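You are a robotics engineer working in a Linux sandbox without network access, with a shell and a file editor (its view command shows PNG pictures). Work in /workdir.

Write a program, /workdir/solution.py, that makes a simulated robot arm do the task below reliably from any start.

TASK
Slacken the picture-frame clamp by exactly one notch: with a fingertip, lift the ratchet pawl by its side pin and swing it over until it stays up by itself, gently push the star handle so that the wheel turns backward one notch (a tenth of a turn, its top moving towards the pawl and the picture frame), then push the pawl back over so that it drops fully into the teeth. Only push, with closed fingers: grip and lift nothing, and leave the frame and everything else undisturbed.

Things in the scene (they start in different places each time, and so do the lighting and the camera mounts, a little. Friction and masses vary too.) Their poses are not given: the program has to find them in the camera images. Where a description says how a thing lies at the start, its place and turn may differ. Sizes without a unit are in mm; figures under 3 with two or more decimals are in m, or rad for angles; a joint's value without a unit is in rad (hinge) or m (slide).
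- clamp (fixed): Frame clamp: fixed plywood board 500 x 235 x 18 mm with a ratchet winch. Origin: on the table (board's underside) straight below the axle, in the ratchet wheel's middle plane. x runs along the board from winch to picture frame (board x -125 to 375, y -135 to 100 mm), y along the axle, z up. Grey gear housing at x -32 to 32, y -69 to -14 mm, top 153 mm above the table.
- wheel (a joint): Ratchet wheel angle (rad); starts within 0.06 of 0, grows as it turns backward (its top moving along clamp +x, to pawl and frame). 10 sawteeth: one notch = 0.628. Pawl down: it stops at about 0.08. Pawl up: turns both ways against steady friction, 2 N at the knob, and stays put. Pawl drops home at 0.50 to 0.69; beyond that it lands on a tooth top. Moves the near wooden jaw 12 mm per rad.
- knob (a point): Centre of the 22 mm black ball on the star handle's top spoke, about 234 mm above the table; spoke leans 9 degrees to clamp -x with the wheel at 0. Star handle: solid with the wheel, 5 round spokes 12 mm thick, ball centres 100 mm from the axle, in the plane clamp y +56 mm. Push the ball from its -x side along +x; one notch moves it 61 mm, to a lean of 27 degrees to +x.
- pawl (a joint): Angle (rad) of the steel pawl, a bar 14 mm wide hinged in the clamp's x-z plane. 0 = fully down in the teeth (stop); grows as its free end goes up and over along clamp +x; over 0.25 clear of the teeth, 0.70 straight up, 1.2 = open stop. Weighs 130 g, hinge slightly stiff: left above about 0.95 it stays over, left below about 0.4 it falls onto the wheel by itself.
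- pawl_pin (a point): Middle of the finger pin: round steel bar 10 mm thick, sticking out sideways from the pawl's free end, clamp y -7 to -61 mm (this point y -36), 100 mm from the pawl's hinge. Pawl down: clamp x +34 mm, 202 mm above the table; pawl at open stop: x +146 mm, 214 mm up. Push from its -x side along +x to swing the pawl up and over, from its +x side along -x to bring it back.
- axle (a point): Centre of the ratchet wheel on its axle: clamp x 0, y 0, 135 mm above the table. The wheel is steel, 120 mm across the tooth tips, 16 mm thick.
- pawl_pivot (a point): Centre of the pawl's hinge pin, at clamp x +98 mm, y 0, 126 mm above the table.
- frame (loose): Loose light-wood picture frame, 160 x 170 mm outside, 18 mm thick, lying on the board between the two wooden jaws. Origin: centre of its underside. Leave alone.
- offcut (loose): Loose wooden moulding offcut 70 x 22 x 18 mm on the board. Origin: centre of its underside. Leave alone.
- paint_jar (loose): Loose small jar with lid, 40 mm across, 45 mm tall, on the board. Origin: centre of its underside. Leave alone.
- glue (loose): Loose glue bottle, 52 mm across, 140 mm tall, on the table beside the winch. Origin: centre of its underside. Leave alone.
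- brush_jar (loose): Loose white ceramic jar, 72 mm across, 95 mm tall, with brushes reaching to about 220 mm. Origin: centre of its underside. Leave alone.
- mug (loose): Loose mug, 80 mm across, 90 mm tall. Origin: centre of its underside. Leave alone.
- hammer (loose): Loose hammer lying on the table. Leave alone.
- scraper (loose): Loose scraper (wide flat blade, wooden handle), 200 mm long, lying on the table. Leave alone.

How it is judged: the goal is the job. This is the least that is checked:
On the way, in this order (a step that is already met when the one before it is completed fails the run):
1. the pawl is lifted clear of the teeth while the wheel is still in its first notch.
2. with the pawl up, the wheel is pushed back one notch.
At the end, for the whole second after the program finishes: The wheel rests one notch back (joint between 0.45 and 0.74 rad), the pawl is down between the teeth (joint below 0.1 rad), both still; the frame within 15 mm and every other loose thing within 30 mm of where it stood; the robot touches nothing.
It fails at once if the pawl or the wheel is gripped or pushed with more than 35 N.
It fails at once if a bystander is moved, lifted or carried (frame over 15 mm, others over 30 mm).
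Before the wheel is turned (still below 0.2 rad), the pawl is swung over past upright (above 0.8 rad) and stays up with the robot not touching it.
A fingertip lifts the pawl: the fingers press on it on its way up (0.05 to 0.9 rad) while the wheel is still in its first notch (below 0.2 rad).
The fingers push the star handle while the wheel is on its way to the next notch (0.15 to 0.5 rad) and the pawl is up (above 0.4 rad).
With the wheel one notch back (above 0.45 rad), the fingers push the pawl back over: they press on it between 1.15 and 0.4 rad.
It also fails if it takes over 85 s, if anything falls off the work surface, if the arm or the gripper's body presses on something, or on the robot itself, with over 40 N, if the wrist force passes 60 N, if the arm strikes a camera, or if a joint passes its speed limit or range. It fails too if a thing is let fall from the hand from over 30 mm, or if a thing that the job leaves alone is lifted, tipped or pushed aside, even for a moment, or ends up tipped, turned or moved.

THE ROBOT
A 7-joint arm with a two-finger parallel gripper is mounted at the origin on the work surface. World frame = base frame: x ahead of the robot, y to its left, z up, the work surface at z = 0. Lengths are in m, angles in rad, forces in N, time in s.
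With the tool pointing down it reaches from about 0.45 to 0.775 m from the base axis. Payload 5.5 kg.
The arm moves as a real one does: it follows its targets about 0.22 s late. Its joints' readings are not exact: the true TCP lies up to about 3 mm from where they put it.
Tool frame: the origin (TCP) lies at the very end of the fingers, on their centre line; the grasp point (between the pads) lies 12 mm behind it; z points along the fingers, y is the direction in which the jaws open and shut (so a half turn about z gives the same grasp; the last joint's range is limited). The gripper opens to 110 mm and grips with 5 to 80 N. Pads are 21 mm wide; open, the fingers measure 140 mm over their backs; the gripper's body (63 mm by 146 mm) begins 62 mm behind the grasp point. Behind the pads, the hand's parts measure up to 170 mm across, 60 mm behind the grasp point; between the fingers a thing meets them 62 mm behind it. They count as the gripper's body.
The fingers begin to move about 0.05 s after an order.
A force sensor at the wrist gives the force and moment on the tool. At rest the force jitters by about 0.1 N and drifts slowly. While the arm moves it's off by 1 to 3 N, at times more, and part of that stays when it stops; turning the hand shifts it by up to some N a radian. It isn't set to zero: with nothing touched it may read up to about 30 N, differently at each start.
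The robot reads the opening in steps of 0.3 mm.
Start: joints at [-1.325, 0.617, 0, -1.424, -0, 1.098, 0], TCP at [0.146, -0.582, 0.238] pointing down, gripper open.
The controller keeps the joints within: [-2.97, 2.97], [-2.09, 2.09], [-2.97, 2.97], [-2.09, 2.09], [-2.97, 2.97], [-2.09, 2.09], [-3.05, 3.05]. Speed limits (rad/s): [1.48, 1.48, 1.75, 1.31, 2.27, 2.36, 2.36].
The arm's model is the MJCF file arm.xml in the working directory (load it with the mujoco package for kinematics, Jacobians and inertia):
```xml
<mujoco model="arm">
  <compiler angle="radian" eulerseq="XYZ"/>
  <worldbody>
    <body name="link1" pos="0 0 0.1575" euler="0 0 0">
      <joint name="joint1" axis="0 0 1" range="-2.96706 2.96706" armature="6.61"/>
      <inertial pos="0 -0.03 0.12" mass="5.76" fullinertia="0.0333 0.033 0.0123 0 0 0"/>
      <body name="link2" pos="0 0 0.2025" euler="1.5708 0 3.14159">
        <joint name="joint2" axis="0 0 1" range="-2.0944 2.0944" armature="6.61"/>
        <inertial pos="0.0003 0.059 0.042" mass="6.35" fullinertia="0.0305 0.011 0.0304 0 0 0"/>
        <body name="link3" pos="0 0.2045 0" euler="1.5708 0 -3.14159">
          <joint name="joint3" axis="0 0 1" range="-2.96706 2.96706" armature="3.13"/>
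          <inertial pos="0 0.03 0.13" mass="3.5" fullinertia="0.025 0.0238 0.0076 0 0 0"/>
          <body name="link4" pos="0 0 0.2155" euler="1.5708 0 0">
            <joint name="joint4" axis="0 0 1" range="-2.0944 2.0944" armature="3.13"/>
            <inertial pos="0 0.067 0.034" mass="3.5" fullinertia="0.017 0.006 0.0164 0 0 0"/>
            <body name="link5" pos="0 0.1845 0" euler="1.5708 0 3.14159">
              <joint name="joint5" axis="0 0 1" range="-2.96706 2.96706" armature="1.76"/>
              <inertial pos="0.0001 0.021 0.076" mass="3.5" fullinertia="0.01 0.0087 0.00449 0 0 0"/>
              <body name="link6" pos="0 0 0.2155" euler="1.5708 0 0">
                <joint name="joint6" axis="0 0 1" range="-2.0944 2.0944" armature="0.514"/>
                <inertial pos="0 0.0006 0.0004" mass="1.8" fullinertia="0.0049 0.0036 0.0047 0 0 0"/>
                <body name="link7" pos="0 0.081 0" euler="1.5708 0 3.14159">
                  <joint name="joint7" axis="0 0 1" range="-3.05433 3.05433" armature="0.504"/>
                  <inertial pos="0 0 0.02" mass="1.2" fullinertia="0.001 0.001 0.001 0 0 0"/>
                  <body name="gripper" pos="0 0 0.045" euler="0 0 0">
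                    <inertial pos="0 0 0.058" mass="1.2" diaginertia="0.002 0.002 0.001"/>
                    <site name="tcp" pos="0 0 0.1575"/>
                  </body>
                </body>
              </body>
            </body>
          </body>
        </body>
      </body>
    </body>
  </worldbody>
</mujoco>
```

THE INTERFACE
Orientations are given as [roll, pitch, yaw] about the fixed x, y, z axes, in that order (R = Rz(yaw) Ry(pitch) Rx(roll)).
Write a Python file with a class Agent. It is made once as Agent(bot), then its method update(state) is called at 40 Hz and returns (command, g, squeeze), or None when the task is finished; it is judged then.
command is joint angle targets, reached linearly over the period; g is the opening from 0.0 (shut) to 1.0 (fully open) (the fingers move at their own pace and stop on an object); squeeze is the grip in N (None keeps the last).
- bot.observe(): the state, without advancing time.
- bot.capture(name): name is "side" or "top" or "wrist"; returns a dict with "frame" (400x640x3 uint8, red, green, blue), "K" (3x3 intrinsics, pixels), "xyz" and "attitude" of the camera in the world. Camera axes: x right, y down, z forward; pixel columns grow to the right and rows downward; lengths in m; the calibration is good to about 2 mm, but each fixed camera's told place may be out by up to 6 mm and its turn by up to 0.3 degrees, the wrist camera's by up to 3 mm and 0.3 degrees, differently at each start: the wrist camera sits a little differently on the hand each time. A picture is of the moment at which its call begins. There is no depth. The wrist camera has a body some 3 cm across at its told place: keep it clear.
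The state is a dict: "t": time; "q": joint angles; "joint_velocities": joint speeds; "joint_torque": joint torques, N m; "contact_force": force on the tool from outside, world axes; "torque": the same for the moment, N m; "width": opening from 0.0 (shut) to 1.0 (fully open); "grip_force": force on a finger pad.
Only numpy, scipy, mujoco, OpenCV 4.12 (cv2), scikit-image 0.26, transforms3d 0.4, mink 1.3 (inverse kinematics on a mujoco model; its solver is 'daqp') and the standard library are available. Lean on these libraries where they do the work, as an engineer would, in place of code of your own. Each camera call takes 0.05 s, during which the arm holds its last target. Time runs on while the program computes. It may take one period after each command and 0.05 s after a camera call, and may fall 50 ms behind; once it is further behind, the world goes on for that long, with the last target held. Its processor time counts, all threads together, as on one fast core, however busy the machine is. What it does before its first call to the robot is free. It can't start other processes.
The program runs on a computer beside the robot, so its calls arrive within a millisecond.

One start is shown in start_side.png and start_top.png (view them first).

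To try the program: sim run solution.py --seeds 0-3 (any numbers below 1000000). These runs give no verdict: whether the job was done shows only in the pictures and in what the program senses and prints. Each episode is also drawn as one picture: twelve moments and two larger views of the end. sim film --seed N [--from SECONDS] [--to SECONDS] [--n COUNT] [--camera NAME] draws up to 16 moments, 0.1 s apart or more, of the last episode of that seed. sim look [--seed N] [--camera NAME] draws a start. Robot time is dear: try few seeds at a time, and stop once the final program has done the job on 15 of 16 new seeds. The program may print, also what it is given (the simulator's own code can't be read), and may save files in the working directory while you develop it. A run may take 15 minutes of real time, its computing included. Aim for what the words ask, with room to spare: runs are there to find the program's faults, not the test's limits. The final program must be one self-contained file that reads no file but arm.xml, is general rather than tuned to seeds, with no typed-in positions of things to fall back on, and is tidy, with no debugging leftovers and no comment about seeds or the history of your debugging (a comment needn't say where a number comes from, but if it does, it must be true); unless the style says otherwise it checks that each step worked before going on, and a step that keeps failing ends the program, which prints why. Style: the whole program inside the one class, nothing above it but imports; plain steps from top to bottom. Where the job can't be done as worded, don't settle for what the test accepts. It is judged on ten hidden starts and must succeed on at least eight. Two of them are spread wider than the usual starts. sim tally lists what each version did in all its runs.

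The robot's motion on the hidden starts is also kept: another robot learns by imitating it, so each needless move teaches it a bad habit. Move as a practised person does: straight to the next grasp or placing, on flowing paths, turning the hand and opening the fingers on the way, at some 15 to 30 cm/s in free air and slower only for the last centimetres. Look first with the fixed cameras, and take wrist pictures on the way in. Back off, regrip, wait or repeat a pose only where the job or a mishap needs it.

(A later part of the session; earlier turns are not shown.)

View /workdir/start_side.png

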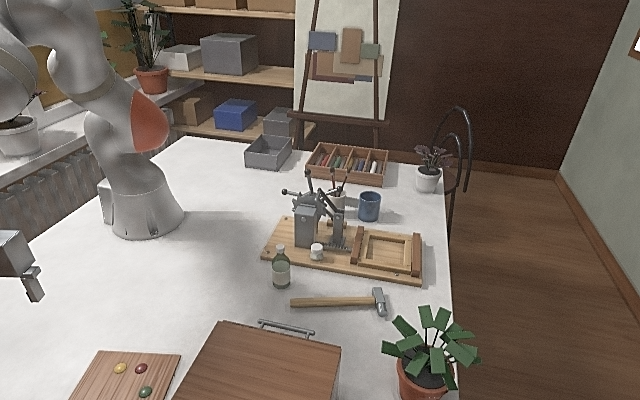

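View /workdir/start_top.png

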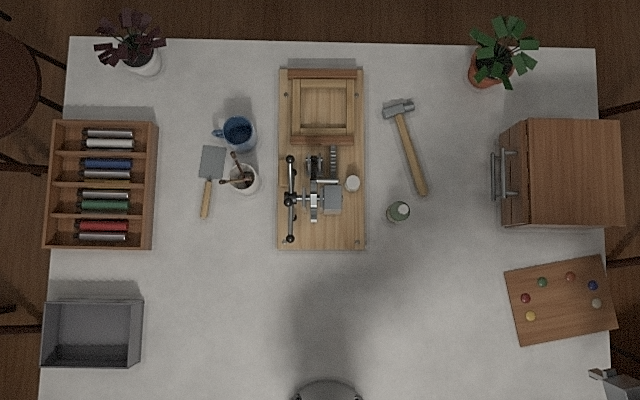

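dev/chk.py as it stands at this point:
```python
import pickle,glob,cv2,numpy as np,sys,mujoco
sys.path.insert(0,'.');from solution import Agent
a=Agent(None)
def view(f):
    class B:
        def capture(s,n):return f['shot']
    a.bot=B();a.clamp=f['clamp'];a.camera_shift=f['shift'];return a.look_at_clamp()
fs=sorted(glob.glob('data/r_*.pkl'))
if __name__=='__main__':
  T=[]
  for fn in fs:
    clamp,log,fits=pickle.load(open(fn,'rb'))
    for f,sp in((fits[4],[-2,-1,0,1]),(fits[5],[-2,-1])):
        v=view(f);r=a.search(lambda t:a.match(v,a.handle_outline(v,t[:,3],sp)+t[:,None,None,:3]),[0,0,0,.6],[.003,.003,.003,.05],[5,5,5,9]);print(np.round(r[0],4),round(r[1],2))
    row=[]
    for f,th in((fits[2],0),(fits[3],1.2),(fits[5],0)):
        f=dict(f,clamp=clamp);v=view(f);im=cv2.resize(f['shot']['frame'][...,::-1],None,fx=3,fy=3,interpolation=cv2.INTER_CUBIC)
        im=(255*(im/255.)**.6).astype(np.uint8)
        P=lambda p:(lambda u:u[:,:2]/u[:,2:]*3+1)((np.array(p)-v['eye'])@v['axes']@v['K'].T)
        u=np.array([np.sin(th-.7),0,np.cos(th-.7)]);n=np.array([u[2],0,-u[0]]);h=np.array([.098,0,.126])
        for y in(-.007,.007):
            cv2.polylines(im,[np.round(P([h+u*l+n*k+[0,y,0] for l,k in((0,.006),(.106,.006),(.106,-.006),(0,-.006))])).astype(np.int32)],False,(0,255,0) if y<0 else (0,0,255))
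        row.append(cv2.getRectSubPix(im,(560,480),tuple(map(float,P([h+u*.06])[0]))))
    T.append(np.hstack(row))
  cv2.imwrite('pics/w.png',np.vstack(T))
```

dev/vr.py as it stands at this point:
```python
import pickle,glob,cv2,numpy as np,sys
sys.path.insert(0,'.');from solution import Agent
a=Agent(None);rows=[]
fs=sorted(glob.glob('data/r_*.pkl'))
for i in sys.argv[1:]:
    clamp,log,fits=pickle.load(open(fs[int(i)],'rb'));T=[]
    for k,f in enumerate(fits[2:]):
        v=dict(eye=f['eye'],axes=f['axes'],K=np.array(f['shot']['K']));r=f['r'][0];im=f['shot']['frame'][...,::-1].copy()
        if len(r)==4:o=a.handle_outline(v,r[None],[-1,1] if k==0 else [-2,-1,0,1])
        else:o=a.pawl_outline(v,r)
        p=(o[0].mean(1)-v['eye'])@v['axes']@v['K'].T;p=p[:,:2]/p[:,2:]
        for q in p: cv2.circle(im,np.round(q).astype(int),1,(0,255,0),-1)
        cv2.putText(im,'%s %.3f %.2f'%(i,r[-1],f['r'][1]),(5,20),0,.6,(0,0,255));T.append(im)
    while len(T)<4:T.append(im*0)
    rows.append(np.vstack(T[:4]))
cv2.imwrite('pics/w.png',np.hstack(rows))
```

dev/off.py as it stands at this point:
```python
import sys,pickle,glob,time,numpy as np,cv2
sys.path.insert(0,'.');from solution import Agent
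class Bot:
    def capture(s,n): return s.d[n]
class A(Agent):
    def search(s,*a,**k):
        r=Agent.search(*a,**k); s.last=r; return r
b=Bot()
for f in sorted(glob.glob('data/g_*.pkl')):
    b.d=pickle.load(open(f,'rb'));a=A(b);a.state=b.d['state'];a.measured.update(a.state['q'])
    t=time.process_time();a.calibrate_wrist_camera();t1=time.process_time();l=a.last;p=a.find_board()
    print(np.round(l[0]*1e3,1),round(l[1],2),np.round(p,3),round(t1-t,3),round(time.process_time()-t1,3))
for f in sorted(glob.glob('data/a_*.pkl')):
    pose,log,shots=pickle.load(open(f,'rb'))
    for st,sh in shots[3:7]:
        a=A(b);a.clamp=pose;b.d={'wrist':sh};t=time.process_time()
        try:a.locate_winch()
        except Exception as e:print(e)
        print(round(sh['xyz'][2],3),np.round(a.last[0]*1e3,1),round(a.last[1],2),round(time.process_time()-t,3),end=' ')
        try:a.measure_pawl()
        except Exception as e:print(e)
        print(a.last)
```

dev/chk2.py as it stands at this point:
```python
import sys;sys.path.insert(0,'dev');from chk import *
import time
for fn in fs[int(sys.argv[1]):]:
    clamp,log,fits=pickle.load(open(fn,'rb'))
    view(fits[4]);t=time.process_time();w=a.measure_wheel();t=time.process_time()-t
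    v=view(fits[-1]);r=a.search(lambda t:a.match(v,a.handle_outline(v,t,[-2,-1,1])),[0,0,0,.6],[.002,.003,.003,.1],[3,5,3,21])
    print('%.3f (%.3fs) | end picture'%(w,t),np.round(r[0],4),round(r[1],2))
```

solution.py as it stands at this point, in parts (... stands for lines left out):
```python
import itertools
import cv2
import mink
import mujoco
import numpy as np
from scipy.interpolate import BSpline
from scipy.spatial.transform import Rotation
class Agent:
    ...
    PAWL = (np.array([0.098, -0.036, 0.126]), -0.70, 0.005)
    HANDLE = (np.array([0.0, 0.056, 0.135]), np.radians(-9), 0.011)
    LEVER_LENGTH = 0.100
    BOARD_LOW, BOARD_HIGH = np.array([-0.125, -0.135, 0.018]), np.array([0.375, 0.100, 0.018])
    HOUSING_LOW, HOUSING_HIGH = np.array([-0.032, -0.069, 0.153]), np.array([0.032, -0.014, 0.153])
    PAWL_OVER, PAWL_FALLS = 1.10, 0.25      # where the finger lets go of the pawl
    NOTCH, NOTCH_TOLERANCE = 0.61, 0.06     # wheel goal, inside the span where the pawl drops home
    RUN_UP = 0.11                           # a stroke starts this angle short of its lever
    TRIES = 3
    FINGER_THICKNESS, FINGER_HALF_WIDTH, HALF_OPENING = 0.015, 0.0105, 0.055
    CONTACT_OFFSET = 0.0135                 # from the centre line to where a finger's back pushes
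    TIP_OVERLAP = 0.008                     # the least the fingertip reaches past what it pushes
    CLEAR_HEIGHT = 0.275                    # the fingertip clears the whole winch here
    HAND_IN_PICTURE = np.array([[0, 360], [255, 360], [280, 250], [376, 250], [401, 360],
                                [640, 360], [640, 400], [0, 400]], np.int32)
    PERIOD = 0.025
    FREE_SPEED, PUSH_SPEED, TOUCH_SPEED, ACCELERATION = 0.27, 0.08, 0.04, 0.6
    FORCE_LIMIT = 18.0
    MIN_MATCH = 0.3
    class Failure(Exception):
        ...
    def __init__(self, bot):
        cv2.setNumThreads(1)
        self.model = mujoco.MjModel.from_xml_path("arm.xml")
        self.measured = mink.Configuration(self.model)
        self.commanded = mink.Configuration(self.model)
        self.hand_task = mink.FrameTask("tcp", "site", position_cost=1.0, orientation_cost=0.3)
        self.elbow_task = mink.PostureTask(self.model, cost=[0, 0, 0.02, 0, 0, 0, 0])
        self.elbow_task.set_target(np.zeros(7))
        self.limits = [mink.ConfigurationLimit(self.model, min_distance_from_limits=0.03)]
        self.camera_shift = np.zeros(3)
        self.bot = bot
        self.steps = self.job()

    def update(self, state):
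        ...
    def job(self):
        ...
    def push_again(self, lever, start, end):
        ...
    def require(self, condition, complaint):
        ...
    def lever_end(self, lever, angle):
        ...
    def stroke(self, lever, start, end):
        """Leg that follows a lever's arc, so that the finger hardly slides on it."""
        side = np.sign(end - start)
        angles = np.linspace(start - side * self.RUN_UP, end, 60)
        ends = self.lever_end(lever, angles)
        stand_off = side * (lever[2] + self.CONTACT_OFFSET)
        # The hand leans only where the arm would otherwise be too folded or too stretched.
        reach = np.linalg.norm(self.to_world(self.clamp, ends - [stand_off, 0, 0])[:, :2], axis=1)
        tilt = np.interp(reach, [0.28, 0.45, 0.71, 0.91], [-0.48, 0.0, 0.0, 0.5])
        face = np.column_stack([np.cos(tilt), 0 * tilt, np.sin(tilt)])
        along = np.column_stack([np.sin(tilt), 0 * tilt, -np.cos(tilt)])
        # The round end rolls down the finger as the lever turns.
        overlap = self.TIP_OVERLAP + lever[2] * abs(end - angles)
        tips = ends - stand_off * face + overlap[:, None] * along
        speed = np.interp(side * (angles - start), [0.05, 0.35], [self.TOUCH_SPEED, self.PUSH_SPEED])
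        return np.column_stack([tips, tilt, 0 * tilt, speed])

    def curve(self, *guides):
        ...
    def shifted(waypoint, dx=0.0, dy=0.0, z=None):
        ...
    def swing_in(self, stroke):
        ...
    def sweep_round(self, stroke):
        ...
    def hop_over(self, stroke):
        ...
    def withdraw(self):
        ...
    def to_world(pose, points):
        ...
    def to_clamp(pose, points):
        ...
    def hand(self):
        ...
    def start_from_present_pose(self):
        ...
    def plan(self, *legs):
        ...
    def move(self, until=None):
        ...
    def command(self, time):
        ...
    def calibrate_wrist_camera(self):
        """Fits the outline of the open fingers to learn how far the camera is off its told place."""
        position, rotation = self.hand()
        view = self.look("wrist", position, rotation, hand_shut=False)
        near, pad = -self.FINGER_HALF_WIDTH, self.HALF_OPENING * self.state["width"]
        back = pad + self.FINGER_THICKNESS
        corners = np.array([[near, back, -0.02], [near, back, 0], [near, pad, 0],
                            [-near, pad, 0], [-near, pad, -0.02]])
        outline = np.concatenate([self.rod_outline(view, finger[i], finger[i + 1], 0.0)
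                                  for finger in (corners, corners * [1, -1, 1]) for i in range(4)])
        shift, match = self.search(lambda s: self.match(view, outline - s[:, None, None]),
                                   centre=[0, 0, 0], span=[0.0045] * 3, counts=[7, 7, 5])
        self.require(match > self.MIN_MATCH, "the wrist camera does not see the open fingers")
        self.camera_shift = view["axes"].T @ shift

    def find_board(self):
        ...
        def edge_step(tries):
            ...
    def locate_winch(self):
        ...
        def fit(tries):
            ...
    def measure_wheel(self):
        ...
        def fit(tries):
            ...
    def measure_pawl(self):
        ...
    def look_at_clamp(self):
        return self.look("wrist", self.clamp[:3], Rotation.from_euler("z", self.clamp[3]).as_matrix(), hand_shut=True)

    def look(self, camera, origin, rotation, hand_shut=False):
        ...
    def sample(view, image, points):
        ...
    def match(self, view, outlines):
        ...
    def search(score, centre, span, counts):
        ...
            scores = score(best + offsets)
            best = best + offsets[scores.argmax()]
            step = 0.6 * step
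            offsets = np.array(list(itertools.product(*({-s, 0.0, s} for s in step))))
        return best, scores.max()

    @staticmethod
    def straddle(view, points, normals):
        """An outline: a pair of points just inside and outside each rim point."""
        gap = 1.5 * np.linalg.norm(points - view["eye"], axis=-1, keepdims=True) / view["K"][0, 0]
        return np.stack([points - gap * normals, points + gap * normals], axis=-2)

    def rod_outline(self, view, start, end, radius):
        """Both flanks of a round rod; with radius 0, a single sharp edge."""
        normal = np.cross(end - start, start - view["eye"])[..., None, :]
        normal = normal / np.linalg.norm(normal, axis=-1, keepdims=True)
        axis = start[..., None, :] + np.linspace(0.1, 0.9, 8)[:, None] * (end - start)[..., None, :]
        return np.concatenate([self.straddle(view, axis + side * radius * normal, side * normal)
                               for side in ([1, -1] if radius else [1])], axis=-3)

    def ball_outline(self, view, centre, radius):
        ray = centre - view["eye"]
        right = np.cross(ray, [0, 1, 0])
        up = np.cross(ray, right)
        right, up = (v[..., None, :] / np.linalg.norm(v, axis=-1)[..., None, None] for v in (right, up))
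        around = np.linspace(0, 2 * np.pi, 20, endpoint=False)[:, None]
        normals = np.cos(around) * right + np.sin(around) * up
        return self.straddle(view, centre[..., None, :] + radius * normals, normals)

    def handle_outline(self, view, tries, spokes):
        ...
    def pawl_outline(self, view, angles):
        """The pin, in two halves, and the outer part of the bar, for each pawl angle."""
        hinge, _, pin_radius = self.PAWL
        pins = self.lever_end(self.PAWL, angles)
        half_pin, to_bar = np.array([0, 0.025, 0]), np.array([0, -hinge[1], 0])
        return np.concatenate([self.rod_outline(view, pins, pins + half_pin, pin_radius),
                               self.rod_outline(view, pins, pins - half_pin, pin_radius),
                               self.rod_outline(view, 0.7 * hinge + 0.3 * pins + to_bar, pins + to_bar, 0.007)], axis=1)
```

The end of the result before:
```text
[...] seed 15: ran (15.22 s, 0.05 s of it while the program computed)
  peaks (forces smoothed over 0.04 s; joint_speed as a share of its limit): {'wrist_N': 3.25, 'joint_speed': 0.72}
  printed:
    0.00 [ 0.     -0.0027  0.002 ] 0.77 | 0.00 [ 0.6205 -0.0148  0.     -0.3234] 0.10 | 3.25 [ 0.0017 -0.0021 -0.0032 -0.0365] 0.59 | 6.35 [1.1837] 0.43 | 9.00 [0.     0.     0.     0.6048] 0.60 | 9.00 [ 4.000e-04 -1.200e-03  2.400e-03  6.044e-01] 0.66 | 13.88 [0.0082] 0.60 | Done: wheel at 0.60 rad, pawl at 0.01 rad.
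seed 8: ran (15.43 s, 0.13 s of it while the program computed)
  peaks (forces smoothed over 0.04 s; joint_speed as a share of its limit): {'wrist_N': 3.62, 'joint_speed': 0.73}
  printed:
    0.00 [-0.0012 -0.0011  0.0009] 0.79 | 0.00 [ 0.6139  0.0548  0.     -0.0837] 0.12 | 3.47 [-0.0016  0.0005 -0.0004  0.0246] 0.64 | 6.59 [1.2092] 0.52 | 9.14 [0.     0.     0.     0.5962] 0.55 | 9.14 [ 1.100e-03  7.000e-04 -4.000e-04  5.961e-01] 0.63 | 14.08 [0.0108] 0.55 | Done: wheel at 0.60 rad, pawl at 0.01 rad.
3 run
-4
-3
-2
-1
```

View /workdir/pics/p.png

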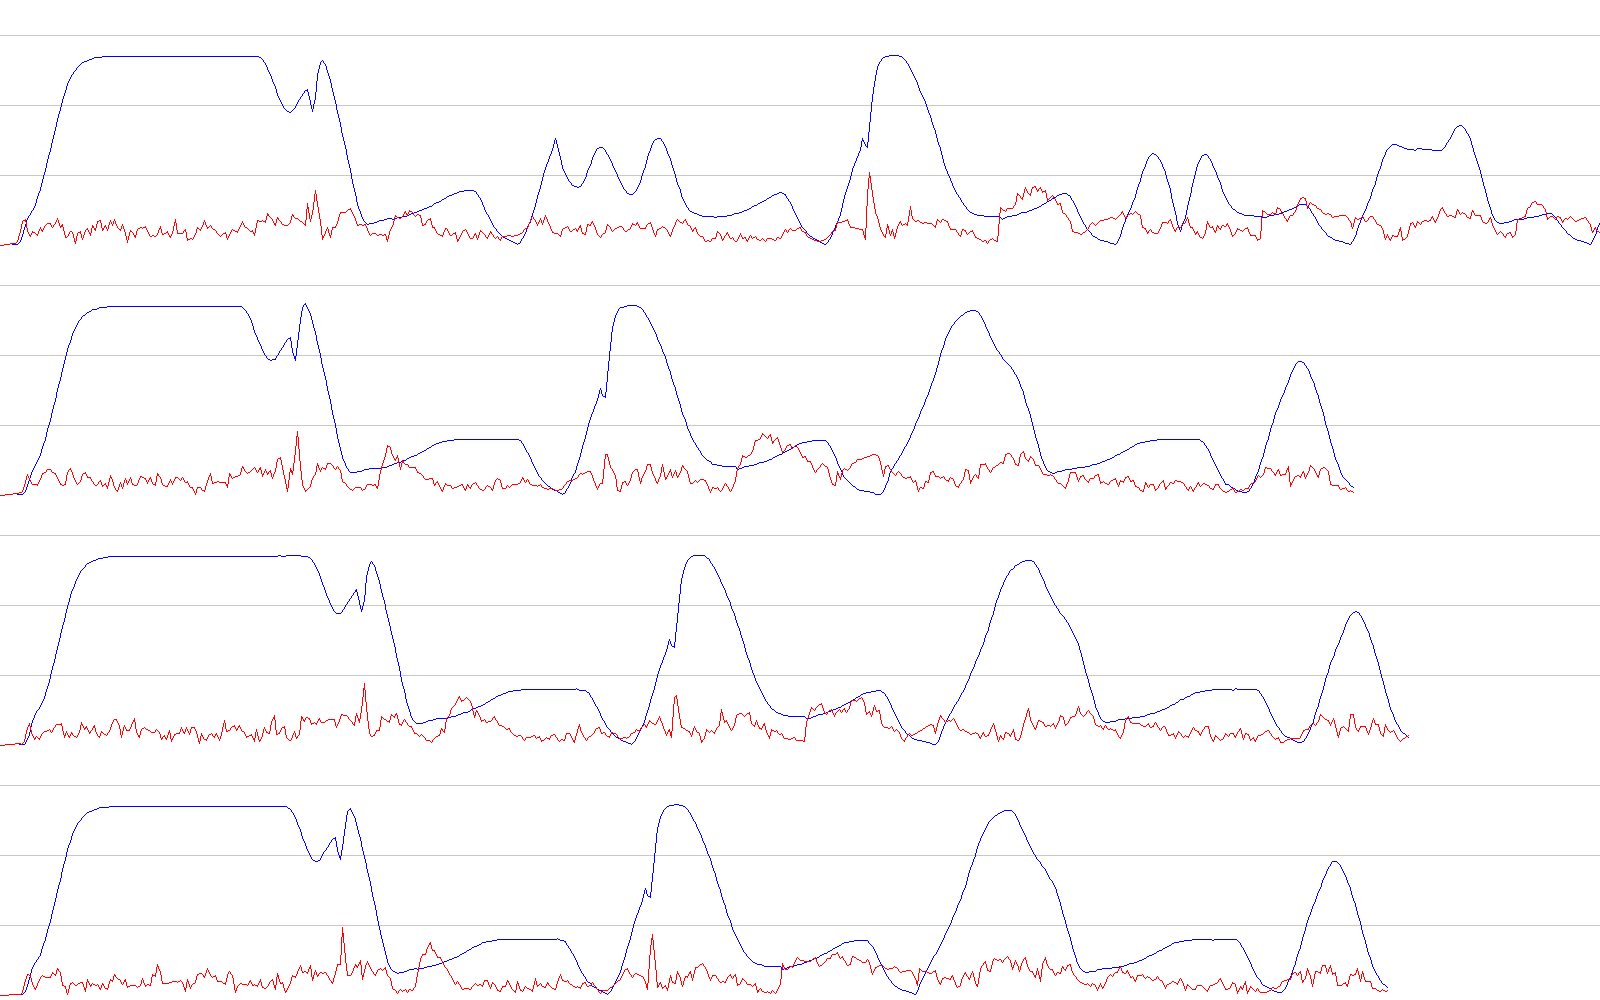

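```bash
cd /workdir; cat > dev/marg.py <<'E'
import sys;sys.path.insert(0,'dev');from chk import *
th=np.linspace(-.05,1.25,131)
for fn in fs[int(sys.argv[1]):]:
    clamp,log,fits=pickle.load(open(fn,'rb'));o=''
    for f in (fits[3],fits[-1]):
        v=view(f);s=a.match(v,a.pawl_outline(v,th));b=s.argmax();far=abs(th-th[b])>.07;k=np.where(far,s,0).argmax()
        o+=' | %.2f:%.2f next %.2f:%.2f'%(th[b],s[b],th[k],s[k])
    print(o)
E
python dev/marg.py 2; python dev/vr.py -3 -2 -1
```

View /workdir/pics/w.png

```text
 | 1.20:0.64 next 1.07:0.39 | 0.01:0.56 next 0.10:0.46
 | 1.20:0.63 next 1.10:0.50 | 0.01:0.55 next 0.12:0.41
 | 1.20:0.64 next 1.06:0.41 | 0.01:0.55 next 0.10:0.46
 | 1.20:0.42 next 1.00:0.33 | 0.02:0.60 next 0.11:0.42
 | 0.61:0.58 next 0.51:0.42 | 0.01:0.54 next 0.09:0.40
 | 0.61:0.68 next 0.51:0.62 | 0.01:0.60 next 0.09:0.49
 | 0.61:0.68 next 0.51:0.62 | 0.03:0.61 next -0.05:0.48
 | 1.21:0.46 next 1.11:0.40 | 0.02:0.60 next 0.11:0.43
 | 1.21:0.52 next 1.08:0.38 | 0.01:0.55 next 0.10:0.48
 | 1.18:0.42 next 1.08:0.30 | 0.01:0.60 next 0.09:0.46
```

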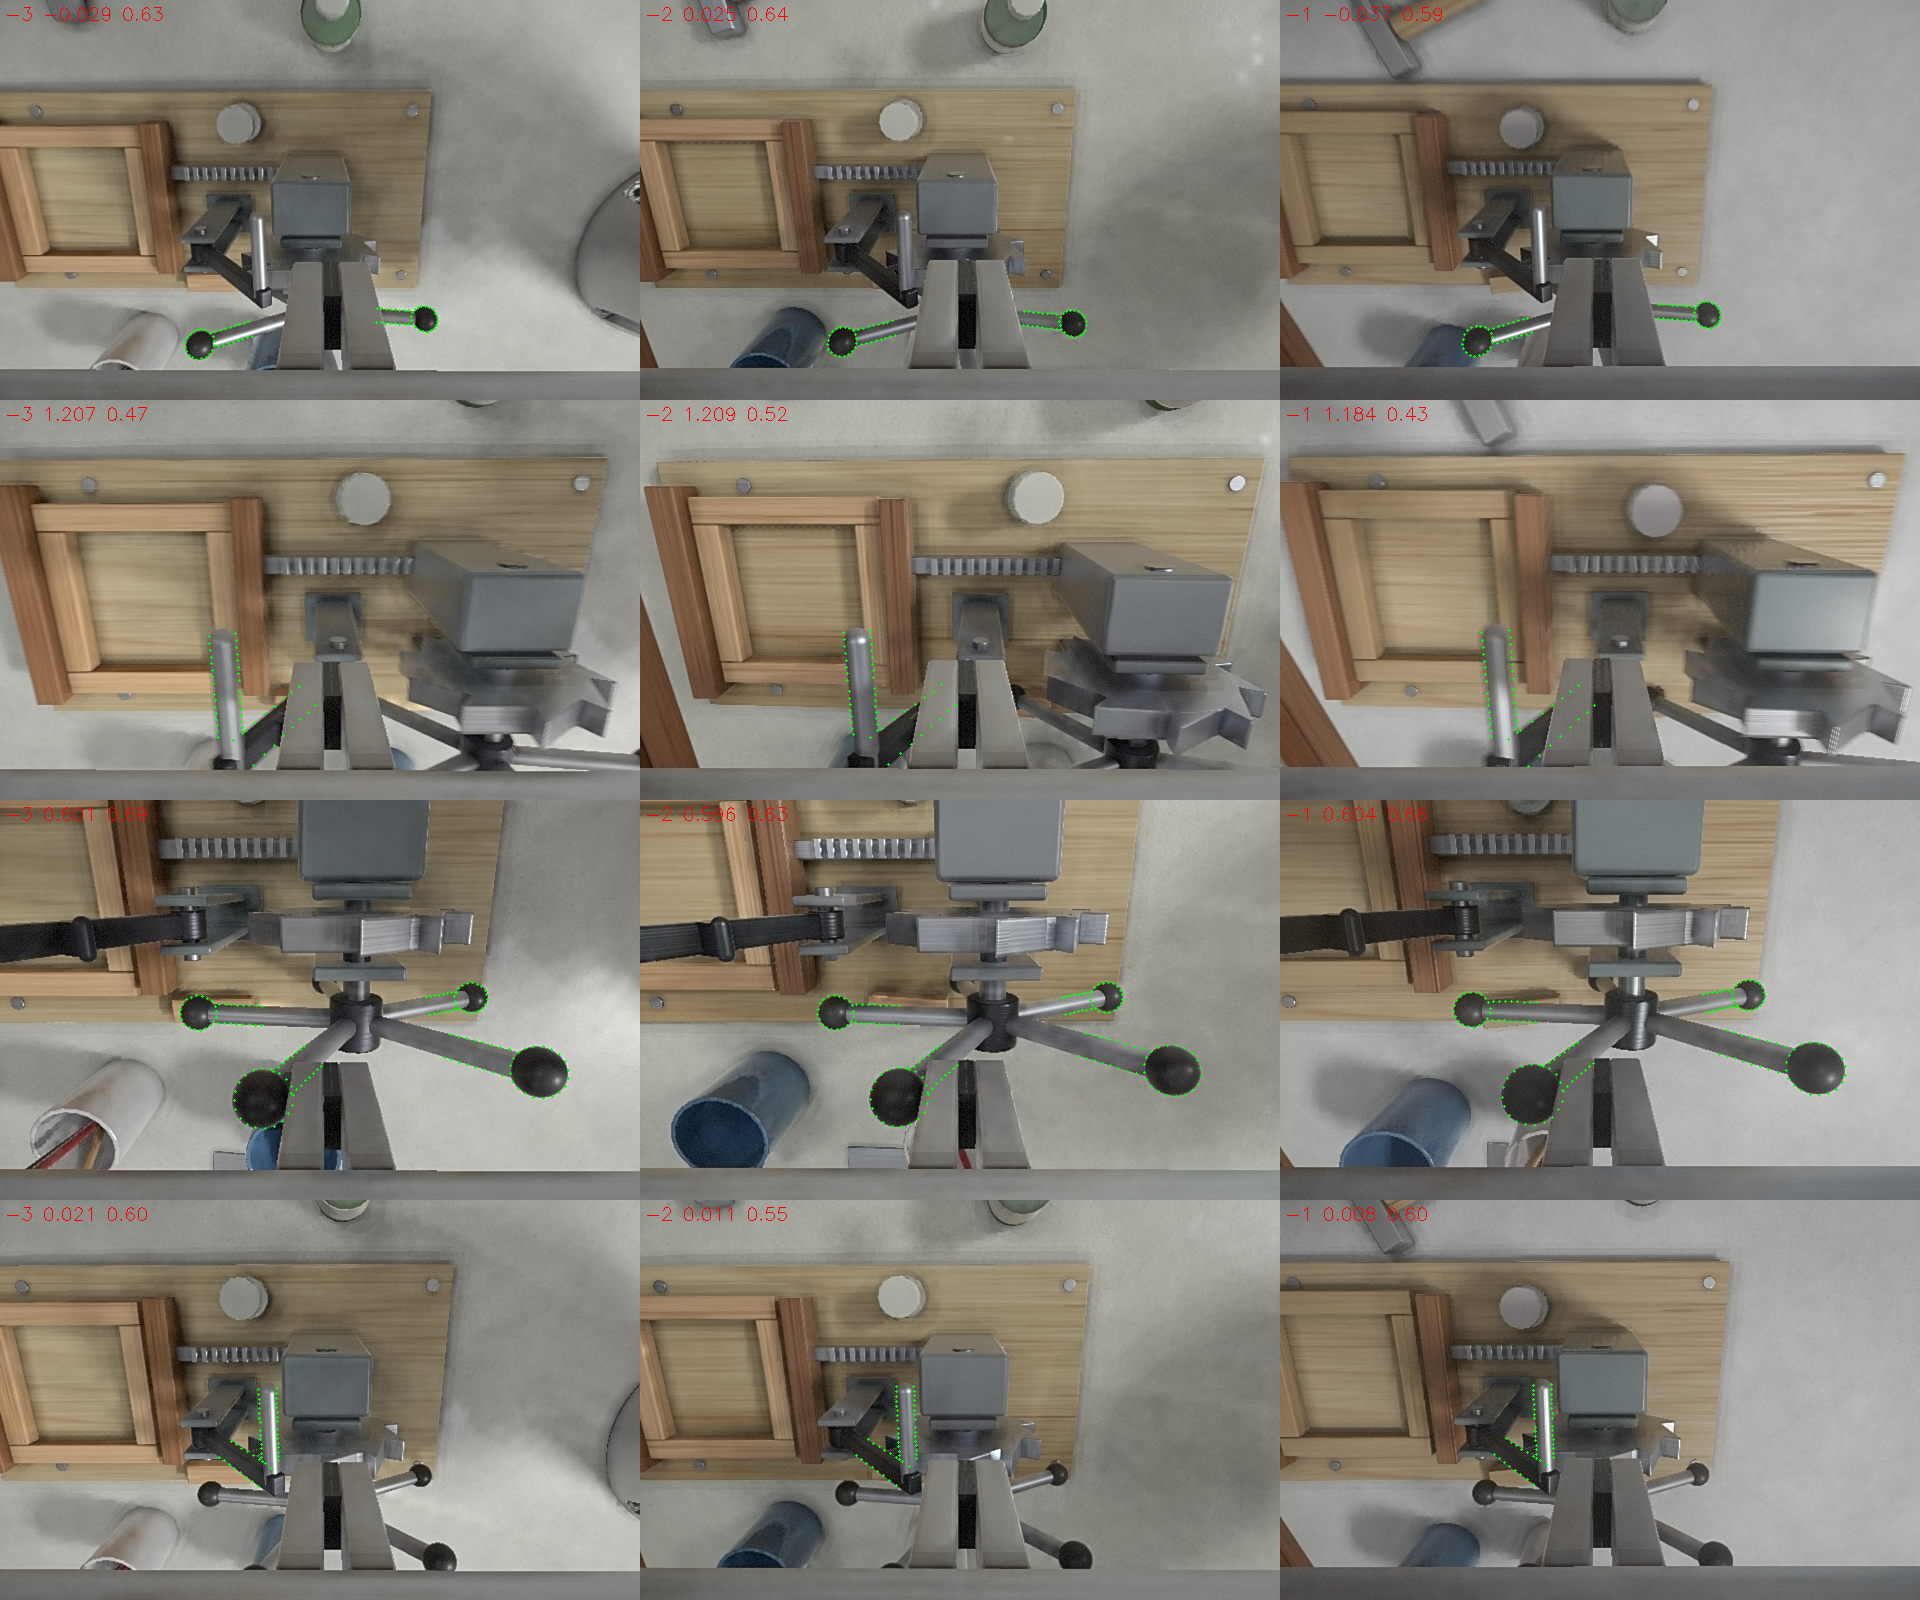

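```bash
cd /workdir; cat > dev/marg2.py <<'E'
import sys;sys.path.insert(0,'dev');from chk import *
th=np.linspace(-.05,1.25,131)
V=[]
for fn in fs[2:]:
    clamp,log,fits=pickle.load(open(fn,'rb'));V.append([view(fits[3]),view(fits[-1])])
for gap in (None,.0012,.0018):
  if gap: a.straddle=lambda v,p,n:np.stack([p-gap*n,p+gap*n],-2)
  for mode in('mean','geo'):
    for j in (0,1):
      o=''
      for vs in V:
        v=vs[j];O=a.pawl_outline(v,th)
        if mode=='mean': s=a.match(v,O)
        else:
            O=O.reshape(len(th),3,2,8,2,3);s=np.sqrt(np.prod([a.match(v,O[:,:,k].reshape(len(th),-1,2,3)) for k in(0,1)],0))
        b=s.argmax();k=np.where(abs(th-th[b])>.07,s,0).argmax();o+=' %.2f:%.2f/%.2f'%(th[b],s[b],s[k])
      print(gap,mode,o)
E
python dev/marg2.py
```

```text
None mean  1.20:0.64/0.39 1.20:0.63/0.50 1.20:0.64/0.41 1.20:0.42/0.33 0.61:0.58/0.42 0.61:0.68/0.62 0.61:0.68/0.62 1.21:0.46/0.40 1.21:0.52/0.38 1.18:0.42/0.30
None mean  0.01:0.56/0.46 0.01:0.55/0.41 0.01:0.55/0.46 0.02:0.60/0.42 0.01:0.54/0.40 0.01:0.60/0.49 0.03:0.61/0.48 0.02:0.60/0.43 0.01:0.55/0.48 0.01:0.60/0.46
None geo  1.20:0.64/0.39 1.20:0.63/0.49 1.20:0.64/0.40 1.20:0.42/0.33 0.61:0.58/0.38 0.61:0.69/0.49 0.61:0.69/0.50 1.21:0.46/0.39 1.21:0.52/0.35 1.18:0.42/0.30
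None geo  0.01:0.56/0.46 0.01:0.55/0.41 0.01:0.55/0.46 0.02:0.59/0.42 0.01:0.54/0.40 0.01:0.60/0.48 0.03:0.61/0.47 0.02:0.60/0.43 0.01:0.54/0.48 0.01:0.60/0.45
0.0012 mean  1.20:0.66/0.48 1.20:0.67/0.53 1.20:0.67/0.49 1.20:0.52/0.44 0.61:0.63/0.45 0.61:0.71/0.65 0.61:0.71/0.66 1.21:0.58/0.50 1.21:0.58/0.42 1.15:0.54/0.45
0.0012 mean  0.01:0.60/0.50 0.01:0.59/0.44 0.01:0.60/0.50 0.02:0.64/0.46 0.03:0.56/0.45 0.01:0.64/0.51 0.03:0.64/0.51 0.02:0.63/0.47 0.02:0.60/0.52 0.01:0.64/0.49
0.0012 geo  1.20:0.66/0.48 1.20:0.67/0.53 1.20:0.67/0.49 1.20:0.52/0.44 0.61:0.64/0.41 0.61:0.72/0.51 0.61:0.71/0.50 1.21:0.58/0.46 1.21:0.58/0.41 1.19:0.53/0.42
0.0012 geo  0.01:0.59/0.50 0.01:0.59/0.44 0.01:0.60/0.50 0.02:0.64/0.46 0.03:0.56/0.45 0.01:0.64/0.51 0.03:0.64/0.51 0.02:0.63/0.47 0.02:0.59/0.52 0.01:0.63/0.49
0.0018 mean  1.21:0.64/0.52 1.20:0.65/0.54 1.19:0.67/0.49 1.15:0.58/0.55 0.62:0.64/0.50 0.62:0.74/0.67 0.62:0.75/0.70 1.21:0.61/0.46 1.22:0.61/0.52 1.15:0.60/0.54
0.0018 mean  0.00:0.64/0.57 0.02:0.65/0.50 0.01:0.65/0.55 0.02:0.70/0.49 0.02:0.62/0.51 0.01:0.70/0.56 0.02:0.70/0.53 0.02:0.69/0.50 0.02:0.67/0.58 0.01:0.70/0.55
0.0018 geo  1.21:0.64/0.51 1.20:0.65/0.53 1.19:0.67/0.49 1.20:0.57/0.48 0.62:0.64/0.46 0.62:0.74/0.54 0.62:0.75/0.56 1.21:0.60/0.44 1.22:0.61/0.51 1.20:0.59/0.47
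0.0018 geo  0.00:0.64/0.57 0.02:0.65/0.50 0.01:0.65/0.55 0.02:0.70/0.49 0.02:0.62/0.51 0.01:0.70/0.56 0.02:0.70/0.53 0.02:0.69/0.50 0.02:0.66/0.58 0.01:0.70/0.55
```

```bash
cd /workdir; python - <<'E'
s=open('solution.py').read()
s=s.replace('''    def straddle(view, points, normals):
        """An outline: a pair of points just inside and outside each rim point."""
        gap = 1.5 * np.linalg.norm(points - view["eye"], axis=-1, keepdims=True) / view["K"][0, 0]
''','''    def straddle(points, normals, gap=0.0012):
        """An outline: a pair of points just inside and outside each rim point."""
''').replace("self.straddle(view, ","self.straddle(")
s=s.replace("[0.28, 0.45, 0.71, 0.91], [-0.48,","[0.29, 0.46, 0.71, 0.91], [-0.5,")
s=s.replace('''        self.bot = bot
''','''        self.back_off = 0.0     # step along clamp x that takes the finger off the lever last pushed
        self.bot = bot
''')
s=s.replace('position, rotation, hand_shut=False)\n        near','position, rotation)\n        near')
s=s.replace('''        return self.look("wrist", self.clamp[:3], Rotation.from_euler("z", self.clamp[3]).as_matrix(), hand_shut=True)''','''        rotation = Rotation.from_euler("z", self.clamp[3]).as_matrix()
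        return self.look("wrist", self.clamp[:3], rotation, hand_shut=True)''')
s=s.replace('''        half_pin, to_bar = np.array([0, 0.025, 0]), np.array([0, -hinge[1], 0])
''','''        half_pin = np.array([0, 0.025, 0])
        bar_middles, bar_ends = (0.7 * hinge + 0.3 * pins) * [1, 0, 1], pins * [1, 0, 1]
''').replace("0.7 * hinge + 0.3 * pins + to_bar, pins + to_bar","bar_middles, bar_ends").replace("bar_middles","bar_starts")
open('solution.py','w').write(s)
E
python dev/off.py; python dev/chk2.py 2; python dev/marg.py 2; python dev/kin.py | grep -v Done | cut -c1-230
python - <<'E'
import pickle,glob,cv2,numpy as np
d=pickle.load(open(sorted(glob.glob('/workdir/data/g_*.pkl'))[0],'rb'))
cv2.imwrite('/workdir/pics/w.png',np.hstack([d['top']['frame'],d['side']['frame']])[...,::-1])
E
sed -n 1,125p solution.py
```

View /workdir/pics/w.png

```text
[-1.6 -1.8  0.9] 0.77 [0.509 0.115 0.    0.267] 0.02 0.075
[-1.9  1.1  1.1] 0.82 [ 0.55  -0.075 -0.    -0.434] 0.017 0.072
[-0.2  0.2  1.8] 0.82 [0.526 0.    0.    0.113] 0.013 0.051
[-2.7  0.5 -0.3] 0.81 [ 0.576 -0.067  0.    -0.08 ] 0.014 0.055
[ 1.7  0.7 -1.5] 0.8 [0.47  0.008 0.    0.044] 0.016 0.063
[ 0.2  0.2 -1.9] 0.8 [ 0.467  0.008  0.    -0.385] 0.013 0.056
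[-0.6  0.9  2.2] 0.81 [ 0.584 -0.004  0.    -0.489] 0.014 0.067
[-0.4 -0.6  0.6] 0.83 [0.525 0.147 0.    0.074] 0.017 0.072
[-0.4  1.3  0.6] 0.79 [ 0.611 -0.057  0.    -0.134] 0.018 0.071
[-1.2 -1.   0.7] 0.82 [ 0.614  0.055  0.    -0.084] 0.018 0.072
[-2.2 -1.8 -1.3] 0.82 [ 0.529 -0.041  0.    -0.285] 0.022 0.067
[-2.9  1.  -1. ] 0.83 [ 0.439 -0.045  0.     0.028] 0.017 0.058
[ 0.4 -0.1  1.7] 0.82 [ 0.549  0.109  0.    -0.004] 0.016 0.066
[-0.4  1.5  1.5] 0.78 [ 0.609  0.121  0.    -0.461] 0.017 0.072
[-1.8  0.8  0.5] 0.79 [ 0.487 -0.019 -0.     0.423] 0.018 0.067
[ 0.  -2.7  1.7] 0.8 [ 0.62  -0.015  0.    -0.323] 0.016 0.065
0.515 [ 3.2 -4.2 -2.  14.7] 0.54 0.046 (array([-0.00133056]), np.float64(0.5636522769927979))
0.479 [  3.1  -7.6   0.6 -11.7] 0.63 0.032 (array([0.0028224]), np.float64(0.5457251071929932))
0.427 [  3.   -7.7   0.8 -11.7] 0.63 0.038 (array([0.006736]), np.float64(0.55201788743337))
0.376 [  3.6  -7.3   0.6 -16.7] 0.63 0.034 (array([-0.0005184]), np.float64(0.5980389515558878))
0.515 [-2.5 -3.9 -1.6 42.2] 0.54 0.033 (array([0.008704]), np.float64(0.5480656623840332))
0.478 [-2.5 -6.2  0.7 29.1] 0.59 0.029 (array([0.0040416]), np.float64(0.5366983413696289))
0.427 [-2.5 -6.   0.9 27.5] 0.58 0.034 (array([0.]), np.float64(0.537437359491984))
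0.376 [-2.8 -5.9  1.8 22.8] 0.59 0.036 (array([-0.0016416]), np.float64(0.5731356541315714))
0.592 (0.051s) | end picture [ 0.      0.0015 -0.0022  0.6043] 0.66
0.605 (0.055s) | end picture [-3.000e-04  6.000e-04 -4.000e-04  6.118e-01] 0.63
0.597 (0.053s) | end picture [-3.000e-04  1.700e-03 -2.400e-03  6.097e-01] 0.7
0.601 (0.060s) | end picture [-1.000e-04 -4.000e-04  1.800e-03  6.121e-01] 0.71
 | 1.20:0.66 next 0.99:0.48 | 0.01:0.60 next 0.10:0.50
 | 1.20:0.67 next 1.10:0.53 | 0.01:0.59 next 0.12:0.44
 | 1.20:0.67 next 1.06:0.49 | 0.01:0.60 next 0.10:0.50
 | 1.20:0.52 next 1.00:0.44 | 0.02:0.64 next 0.11:0.46
 | 0.61:0.63 next 0.51:0.45 | 0.03:0.56 next 0.11:0.45
 | 0.61:0.71 next 0.53:0.65 | 0.01:0.64 next 0.09:0.51
 | 0.61:0.71 next 0.52:0.66 | 0.03:0.64 next -0.05:0.51
 | 1.21:0.58 next 1.11:0.50 | 0.02:0.63 next 0.11:0.47
 | 1.21:0.58 next 0.33:0.42 | 0.02:0.60 next 0.10:0.52
 | 1.15:0.54 next 1.22:0.45 | 0.01:0.64 next 0.09:0.49
[0.54, 0, 0, 0.0] T13.7 spd 0.7 4 q4 [-1.82 -0.95] q6 1.29 q7 1.68 err 0.0 wh 0.616 {'body': 43, 'bar': 14, 'wheel': 18, 'balls': 59, 'knob1': 71, 'knob2': 13, 'pin3': 12, 'knob3': 7, 'pin3b': 15}
[('winch', 3.049999999999993, array([-0.006, -0.059,  0.296])), ('pawl', 6.15000000000002, array([ 0.105, -0.036,  0.211])), ('wheel', 8.750000000000057, array([0.018, 0.056, 0.217])), ('pawl', 13.650000000000126, array([ 0.001, -
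[0.39, 0, 0, 0] T13.5 spd 0.44 1 q4 [-2.02 -1.42] q6 1.31 q7 1.68 err 0.0 wh 0.616 {'body': 35, 'bar': 14, 'wheel': 18, 'balls': 61, 'knob1': 72, 'knob2': 11, 'pin3': 12, 'knob3': 7, 'pin3b': 14}
[0.39, -0.1, 0, 0.55] T13.3 spd 0.44 4 q4 [-2.06 -1.42] q6 1.23 q7 1.10 err 1.9 wh 0.616 {'body': 35, 'bar': 14, 'wheel': 18, 'balls': 62, 'knob1': 72, 'knob2': 11, 'pin3': 12, 'knob3': 7, 'pin3b': 14}
[0.39, 0.1, 0, -0.55] T13.9 spd 0.49 1 q4 [-2.06 -1.42] q6 1.34 q7 2.43 err 1.6 wh 0.616 {'body': 39, 'bar': 14, 'wheel': 17, 'balls': 60, 'knob1': 72, 'knob2': 12, 'pin3': 12, 'knob3': 7, 'pin3b': 14}
[0.4, 0.18, 0, 0.55] T14.2 spd 0.57 4 q4 [-1.97 -1.37] q6 1.19 q7 1.57 err 0.0 wh 0.618 {'body': 37, 'bar': 14, 'wheel': 18, 'balls': 60, 'knob1': 72, 'knob2': 12, 'pin3': 12, 'knob3': 8, 'pin3b': 14}
[0.67, 0, 0, 0] T14.1 spd 0.61 4 q4 [-1.57 -0.68] q6 1.37 q7 1.66 err 0.0 wh 0.616 {'body': 42, 'bar': 14, 'wheel': 17, 'balls': 60, 'knob1': 72, 'knob2': 13, 'pin3': 15, 'knob3': 7, 'pin3b': 16}
[0.67, -0.18, 0, -0.55] T13.6 spd 0.55 4 q4 [-1.47 -0.64] q6 1.38 q7 1.96 err 0.0 wh 0.616 {'body': 42, 'bar': 13, 'wheel': 16, 'balls': 60, 'knob1': 72, 'knob2': 13, 'pin3': 15, 'knob3': 7, 'pin3b': 16}
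[0.67, 0.18, 0, 0.55] T14.8 spd 0.58 4 q4 [-1.68 -0.59] q6 1.45 q7 1.37 err 0.0 wh 0.616 {'body': 41, 'bar': 14, 'wheel': 16, 'balls': 60, 'knob1': 72, 'knob2': 13, 'pin3': 16, 'knob3': 7, 'pin3b': 16}
[0.66, 0.18, 0, -0.6] T14.6 spd 0.44 4 q4 [-1.8  -0.73] q6 1.33 q7 2.55 err 0.0 wh 0.616 {'body': 42, 'bar': 14, 'wheel': 17, 'balls': 60, 'knob1': 71, 'knob2': 14, 'pin3': 14, 'knob3': 7, 'pin3b': 14}
import itertools

import cv2
import mink
import mujoco
import numpy as np
from scipy.interpolate import BSpline
from scipy.spatial.transform import Rotation


class Agent:
    """Slackens the frame clamp by one notch, pushing with the back of one closed finger.

    Paths are laid out in the clamp's frame. A waypoint is (x, y, z, tilt, turn): the TCP, the
    fingers' lean towards clamp +x, and the hand's turn away from its working attitude (jaws
    along clamp x, camera on the -y side). A leg is a list of waypoints, each with a speed limit.
    """

    # The two levers: hinge in the plane of the push, lean at joint value 0, radius of the end.
    PAWL = (np.array([0.098, -0.036, 0.126]), -0.70, 0.005)
    HANDLE = (np.array([0.0, 0.056, 0.135]), np.radians(-9), 0.011)
    LEVER_LENGTH = 0.100
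    BOARD_LOW, BOARD_HIGH = np.array([-0.125, -0.135, 0.018]), np.array([0.375, 0.100, 0.018])
    HOUSING_LOW, HOUSING_HIGH = np.array([-0.032, -0.069, 0.153]), np.array([0.032, -0.014, 0.153])

    PAWL_OVER, PAWL_FALLS = 1.10, 0.25      # where the finger lets go of the pawl
    NOTCH, NOTCH_TOLERANCE = 0.61, 0.06     # wheel goal, inside the span where the pawl drops home
    RUN_UP = 0.11                           # a stroke starts this angle short of its lever
    TRIES = 3

    FINGER_THICKNESS, FINGER_HALF_WIDTH, HALF_OPENING = 0.015, 0.0105, 0.055
    CONTACT_OFFSET = 0.0135                 # from the centre line to where a finger's back pushes
    TIP_OVERLAP = 0.008                     # the least the fingertip reaches past what it pushes
    CLEAR_HEIGHT = 0.275                    # the fingertip clears the whole winch here
    HAND_IN_PICTURE = np.array([[0, 360], [255, 360], [280, 250], [376, 250], [401, 360],
                                [640, 360], [640, 400], [0, 400]], np.int32)

    PERIOD = 0.025
    FREE_SPEED, PUSH_SPEED, TOUCH_SPEED, ACCELERATION = 0.27, 0.08, 0.04, 0.6
    FORCE_LIMIT = 18.0
    MIN_MATCH = 0.3

    class Failure(Exception):
        """A step that cannot be completed."""

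    def __init__(self, bot):
        cv2.setNumThreads(1)
        self.model = mujoco.MjModel.from_xml_path("arm.xml")
        self.measured = mink.Configuration(self.model)
        self.commanded = mink.Configuration(self.model)
        self.hand_task = mink.FrameTask("tcp", "site", position_cost=1.0, orientation_cost=0.3)
        self.elbow_task = mink.PostureTask(self.model, cost=[0, 0, 0.02, 0, 0, 0, 0])
        self.elbow_task.set_target(np.zeros(7))
        self.limits = [mink.ConfigurationLimit(self.model, min_distance_from_limits=0.03)]
        self.camera_shift = np.zeros(3)
        self.back_off = 0.0     # step along clamp x that takes the finger off the lever last pushed
        self.bot = bot
        self.steps = self.job()

    def update(self, state):
        self.state = state
        self.measured.update(state["q"])
        try:
            return next(self.steps, None)
        except self.Failure as why:
            print("Stopped:", why)
            return None

    # ---------------------------------------------------------------- the job

    def job(self):
        # 1. Find the clamp from above, and the wrist camera's true place from the open fingers.
        self.calibrate_wrist_camera()
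        self.clamp = self.find_board()
        self.start_from_present_pose()

        # 2. Swing in over the winch, locate it exactly on the way down, and push the pawl over.
        lift = self.stroke(self.PAWL, 0.0, self.PAWL_OVER)
        self.plan(self.swing_in(lift), lift)
        yield from self.move(until=lambda tip: tip[1] > -0.06 and tip[2] < 0.30)
        wheel = self.locate_winch()
        yield from self.move()

        # 3. Sweep round behind the knob, checking on the way that the pawl stays up by itself.
        for tries_left in reversed(range(self.TRIES)):
            push = self.stroke(self.HANDLE, wheel, self.NOTCH)
            let_go = self.target[0]
            self.plan(self.sweep_round(push), push)
            yield from self.move(until=lambda tip: tip[0] < let_go - 0.012)
            pawl = self.measure_pawl()
            if pawl > 1.0:
                break
            self.require(tries_left, f"the pawl does not stay up (at {pawl:.2f} rad)")
            yield from self.push_again(self.PAWL, pawl, self.PAWL_OVER)

        # 4. Push the star handle back one notch.
        yield from self.move()
        for tries_left in reversed(range(self.TRIES)):
            wheel = self.measure_wheel()
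            if abs(wheel - self.NOTCH) < self.NOTCH_TOLERANCE:
                break
            self.require(tries_left, f"the wheel is not one notch back (at {wheel:.2f} rad)")
            yield from self.push_again(self.HANDLE, wheel, self.NOTCH)

        # 5. Push the pawl back over, withdraw and check that the pawl is home.
        pawl = 1.2
        for tries_left in reversed(range(self.TRIES)):
            drop = self.stroke(self.PAWL, pawl, self.PAWL_FALLS)
            self.plan(self.hop_over(drop), drop)
            yield from self.move()
            self.plan(self.withdraw())
            yield from self.move()
            pawl = self.measure_pawl()
            if pawl < 0.1:
                break
            self.require(pawl > self.PAWL_FALLS + 0.05, f"the pawl rests on a tooth (at {pawl:.2f} rad)")
            self.require(tries_left, f"the pawl does not drop (at {pawl:.2f} rad)")
        print(f"Done: wheel at {wheel:.2f} rad, pawl at {pawl:.2f} rad.")

    def push_again(self, lever, start, end):
        stroke = self.stroke(lever, start, end)
        self.plan(self.hop_over(stroke), stroke)
        yield from self.move()

    def require(self, condition, complaint):
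Traceback (most recent call last):
  File "/workdir/dev/chk2.py", line 5, in <module>
    view(fits[4]);t=time.process_time();w=a.measure_wheel();t=time.process_time()-t
                                          ~~~~~~~~~~~~~~~^^
  File "/workdir/solution.py", line 354, in measure_wheel
    self.require(match > self.MIN_MATCH, "the wrist camera does not see the star handle")
    ~~~~~~~~~~~~^^^^^^^^^^^^^^^^^^^^^^^^^^^^^^^^^^^^^^^^^^^^^^^^^^^^^^^^^^^^^^^^^^^^^^^^^
  File "/workdir/solution.py", line 127, in require
    raise self.Failure(complaint)
solution.Agent.Failure: the wrist camera does not see the star handle
```

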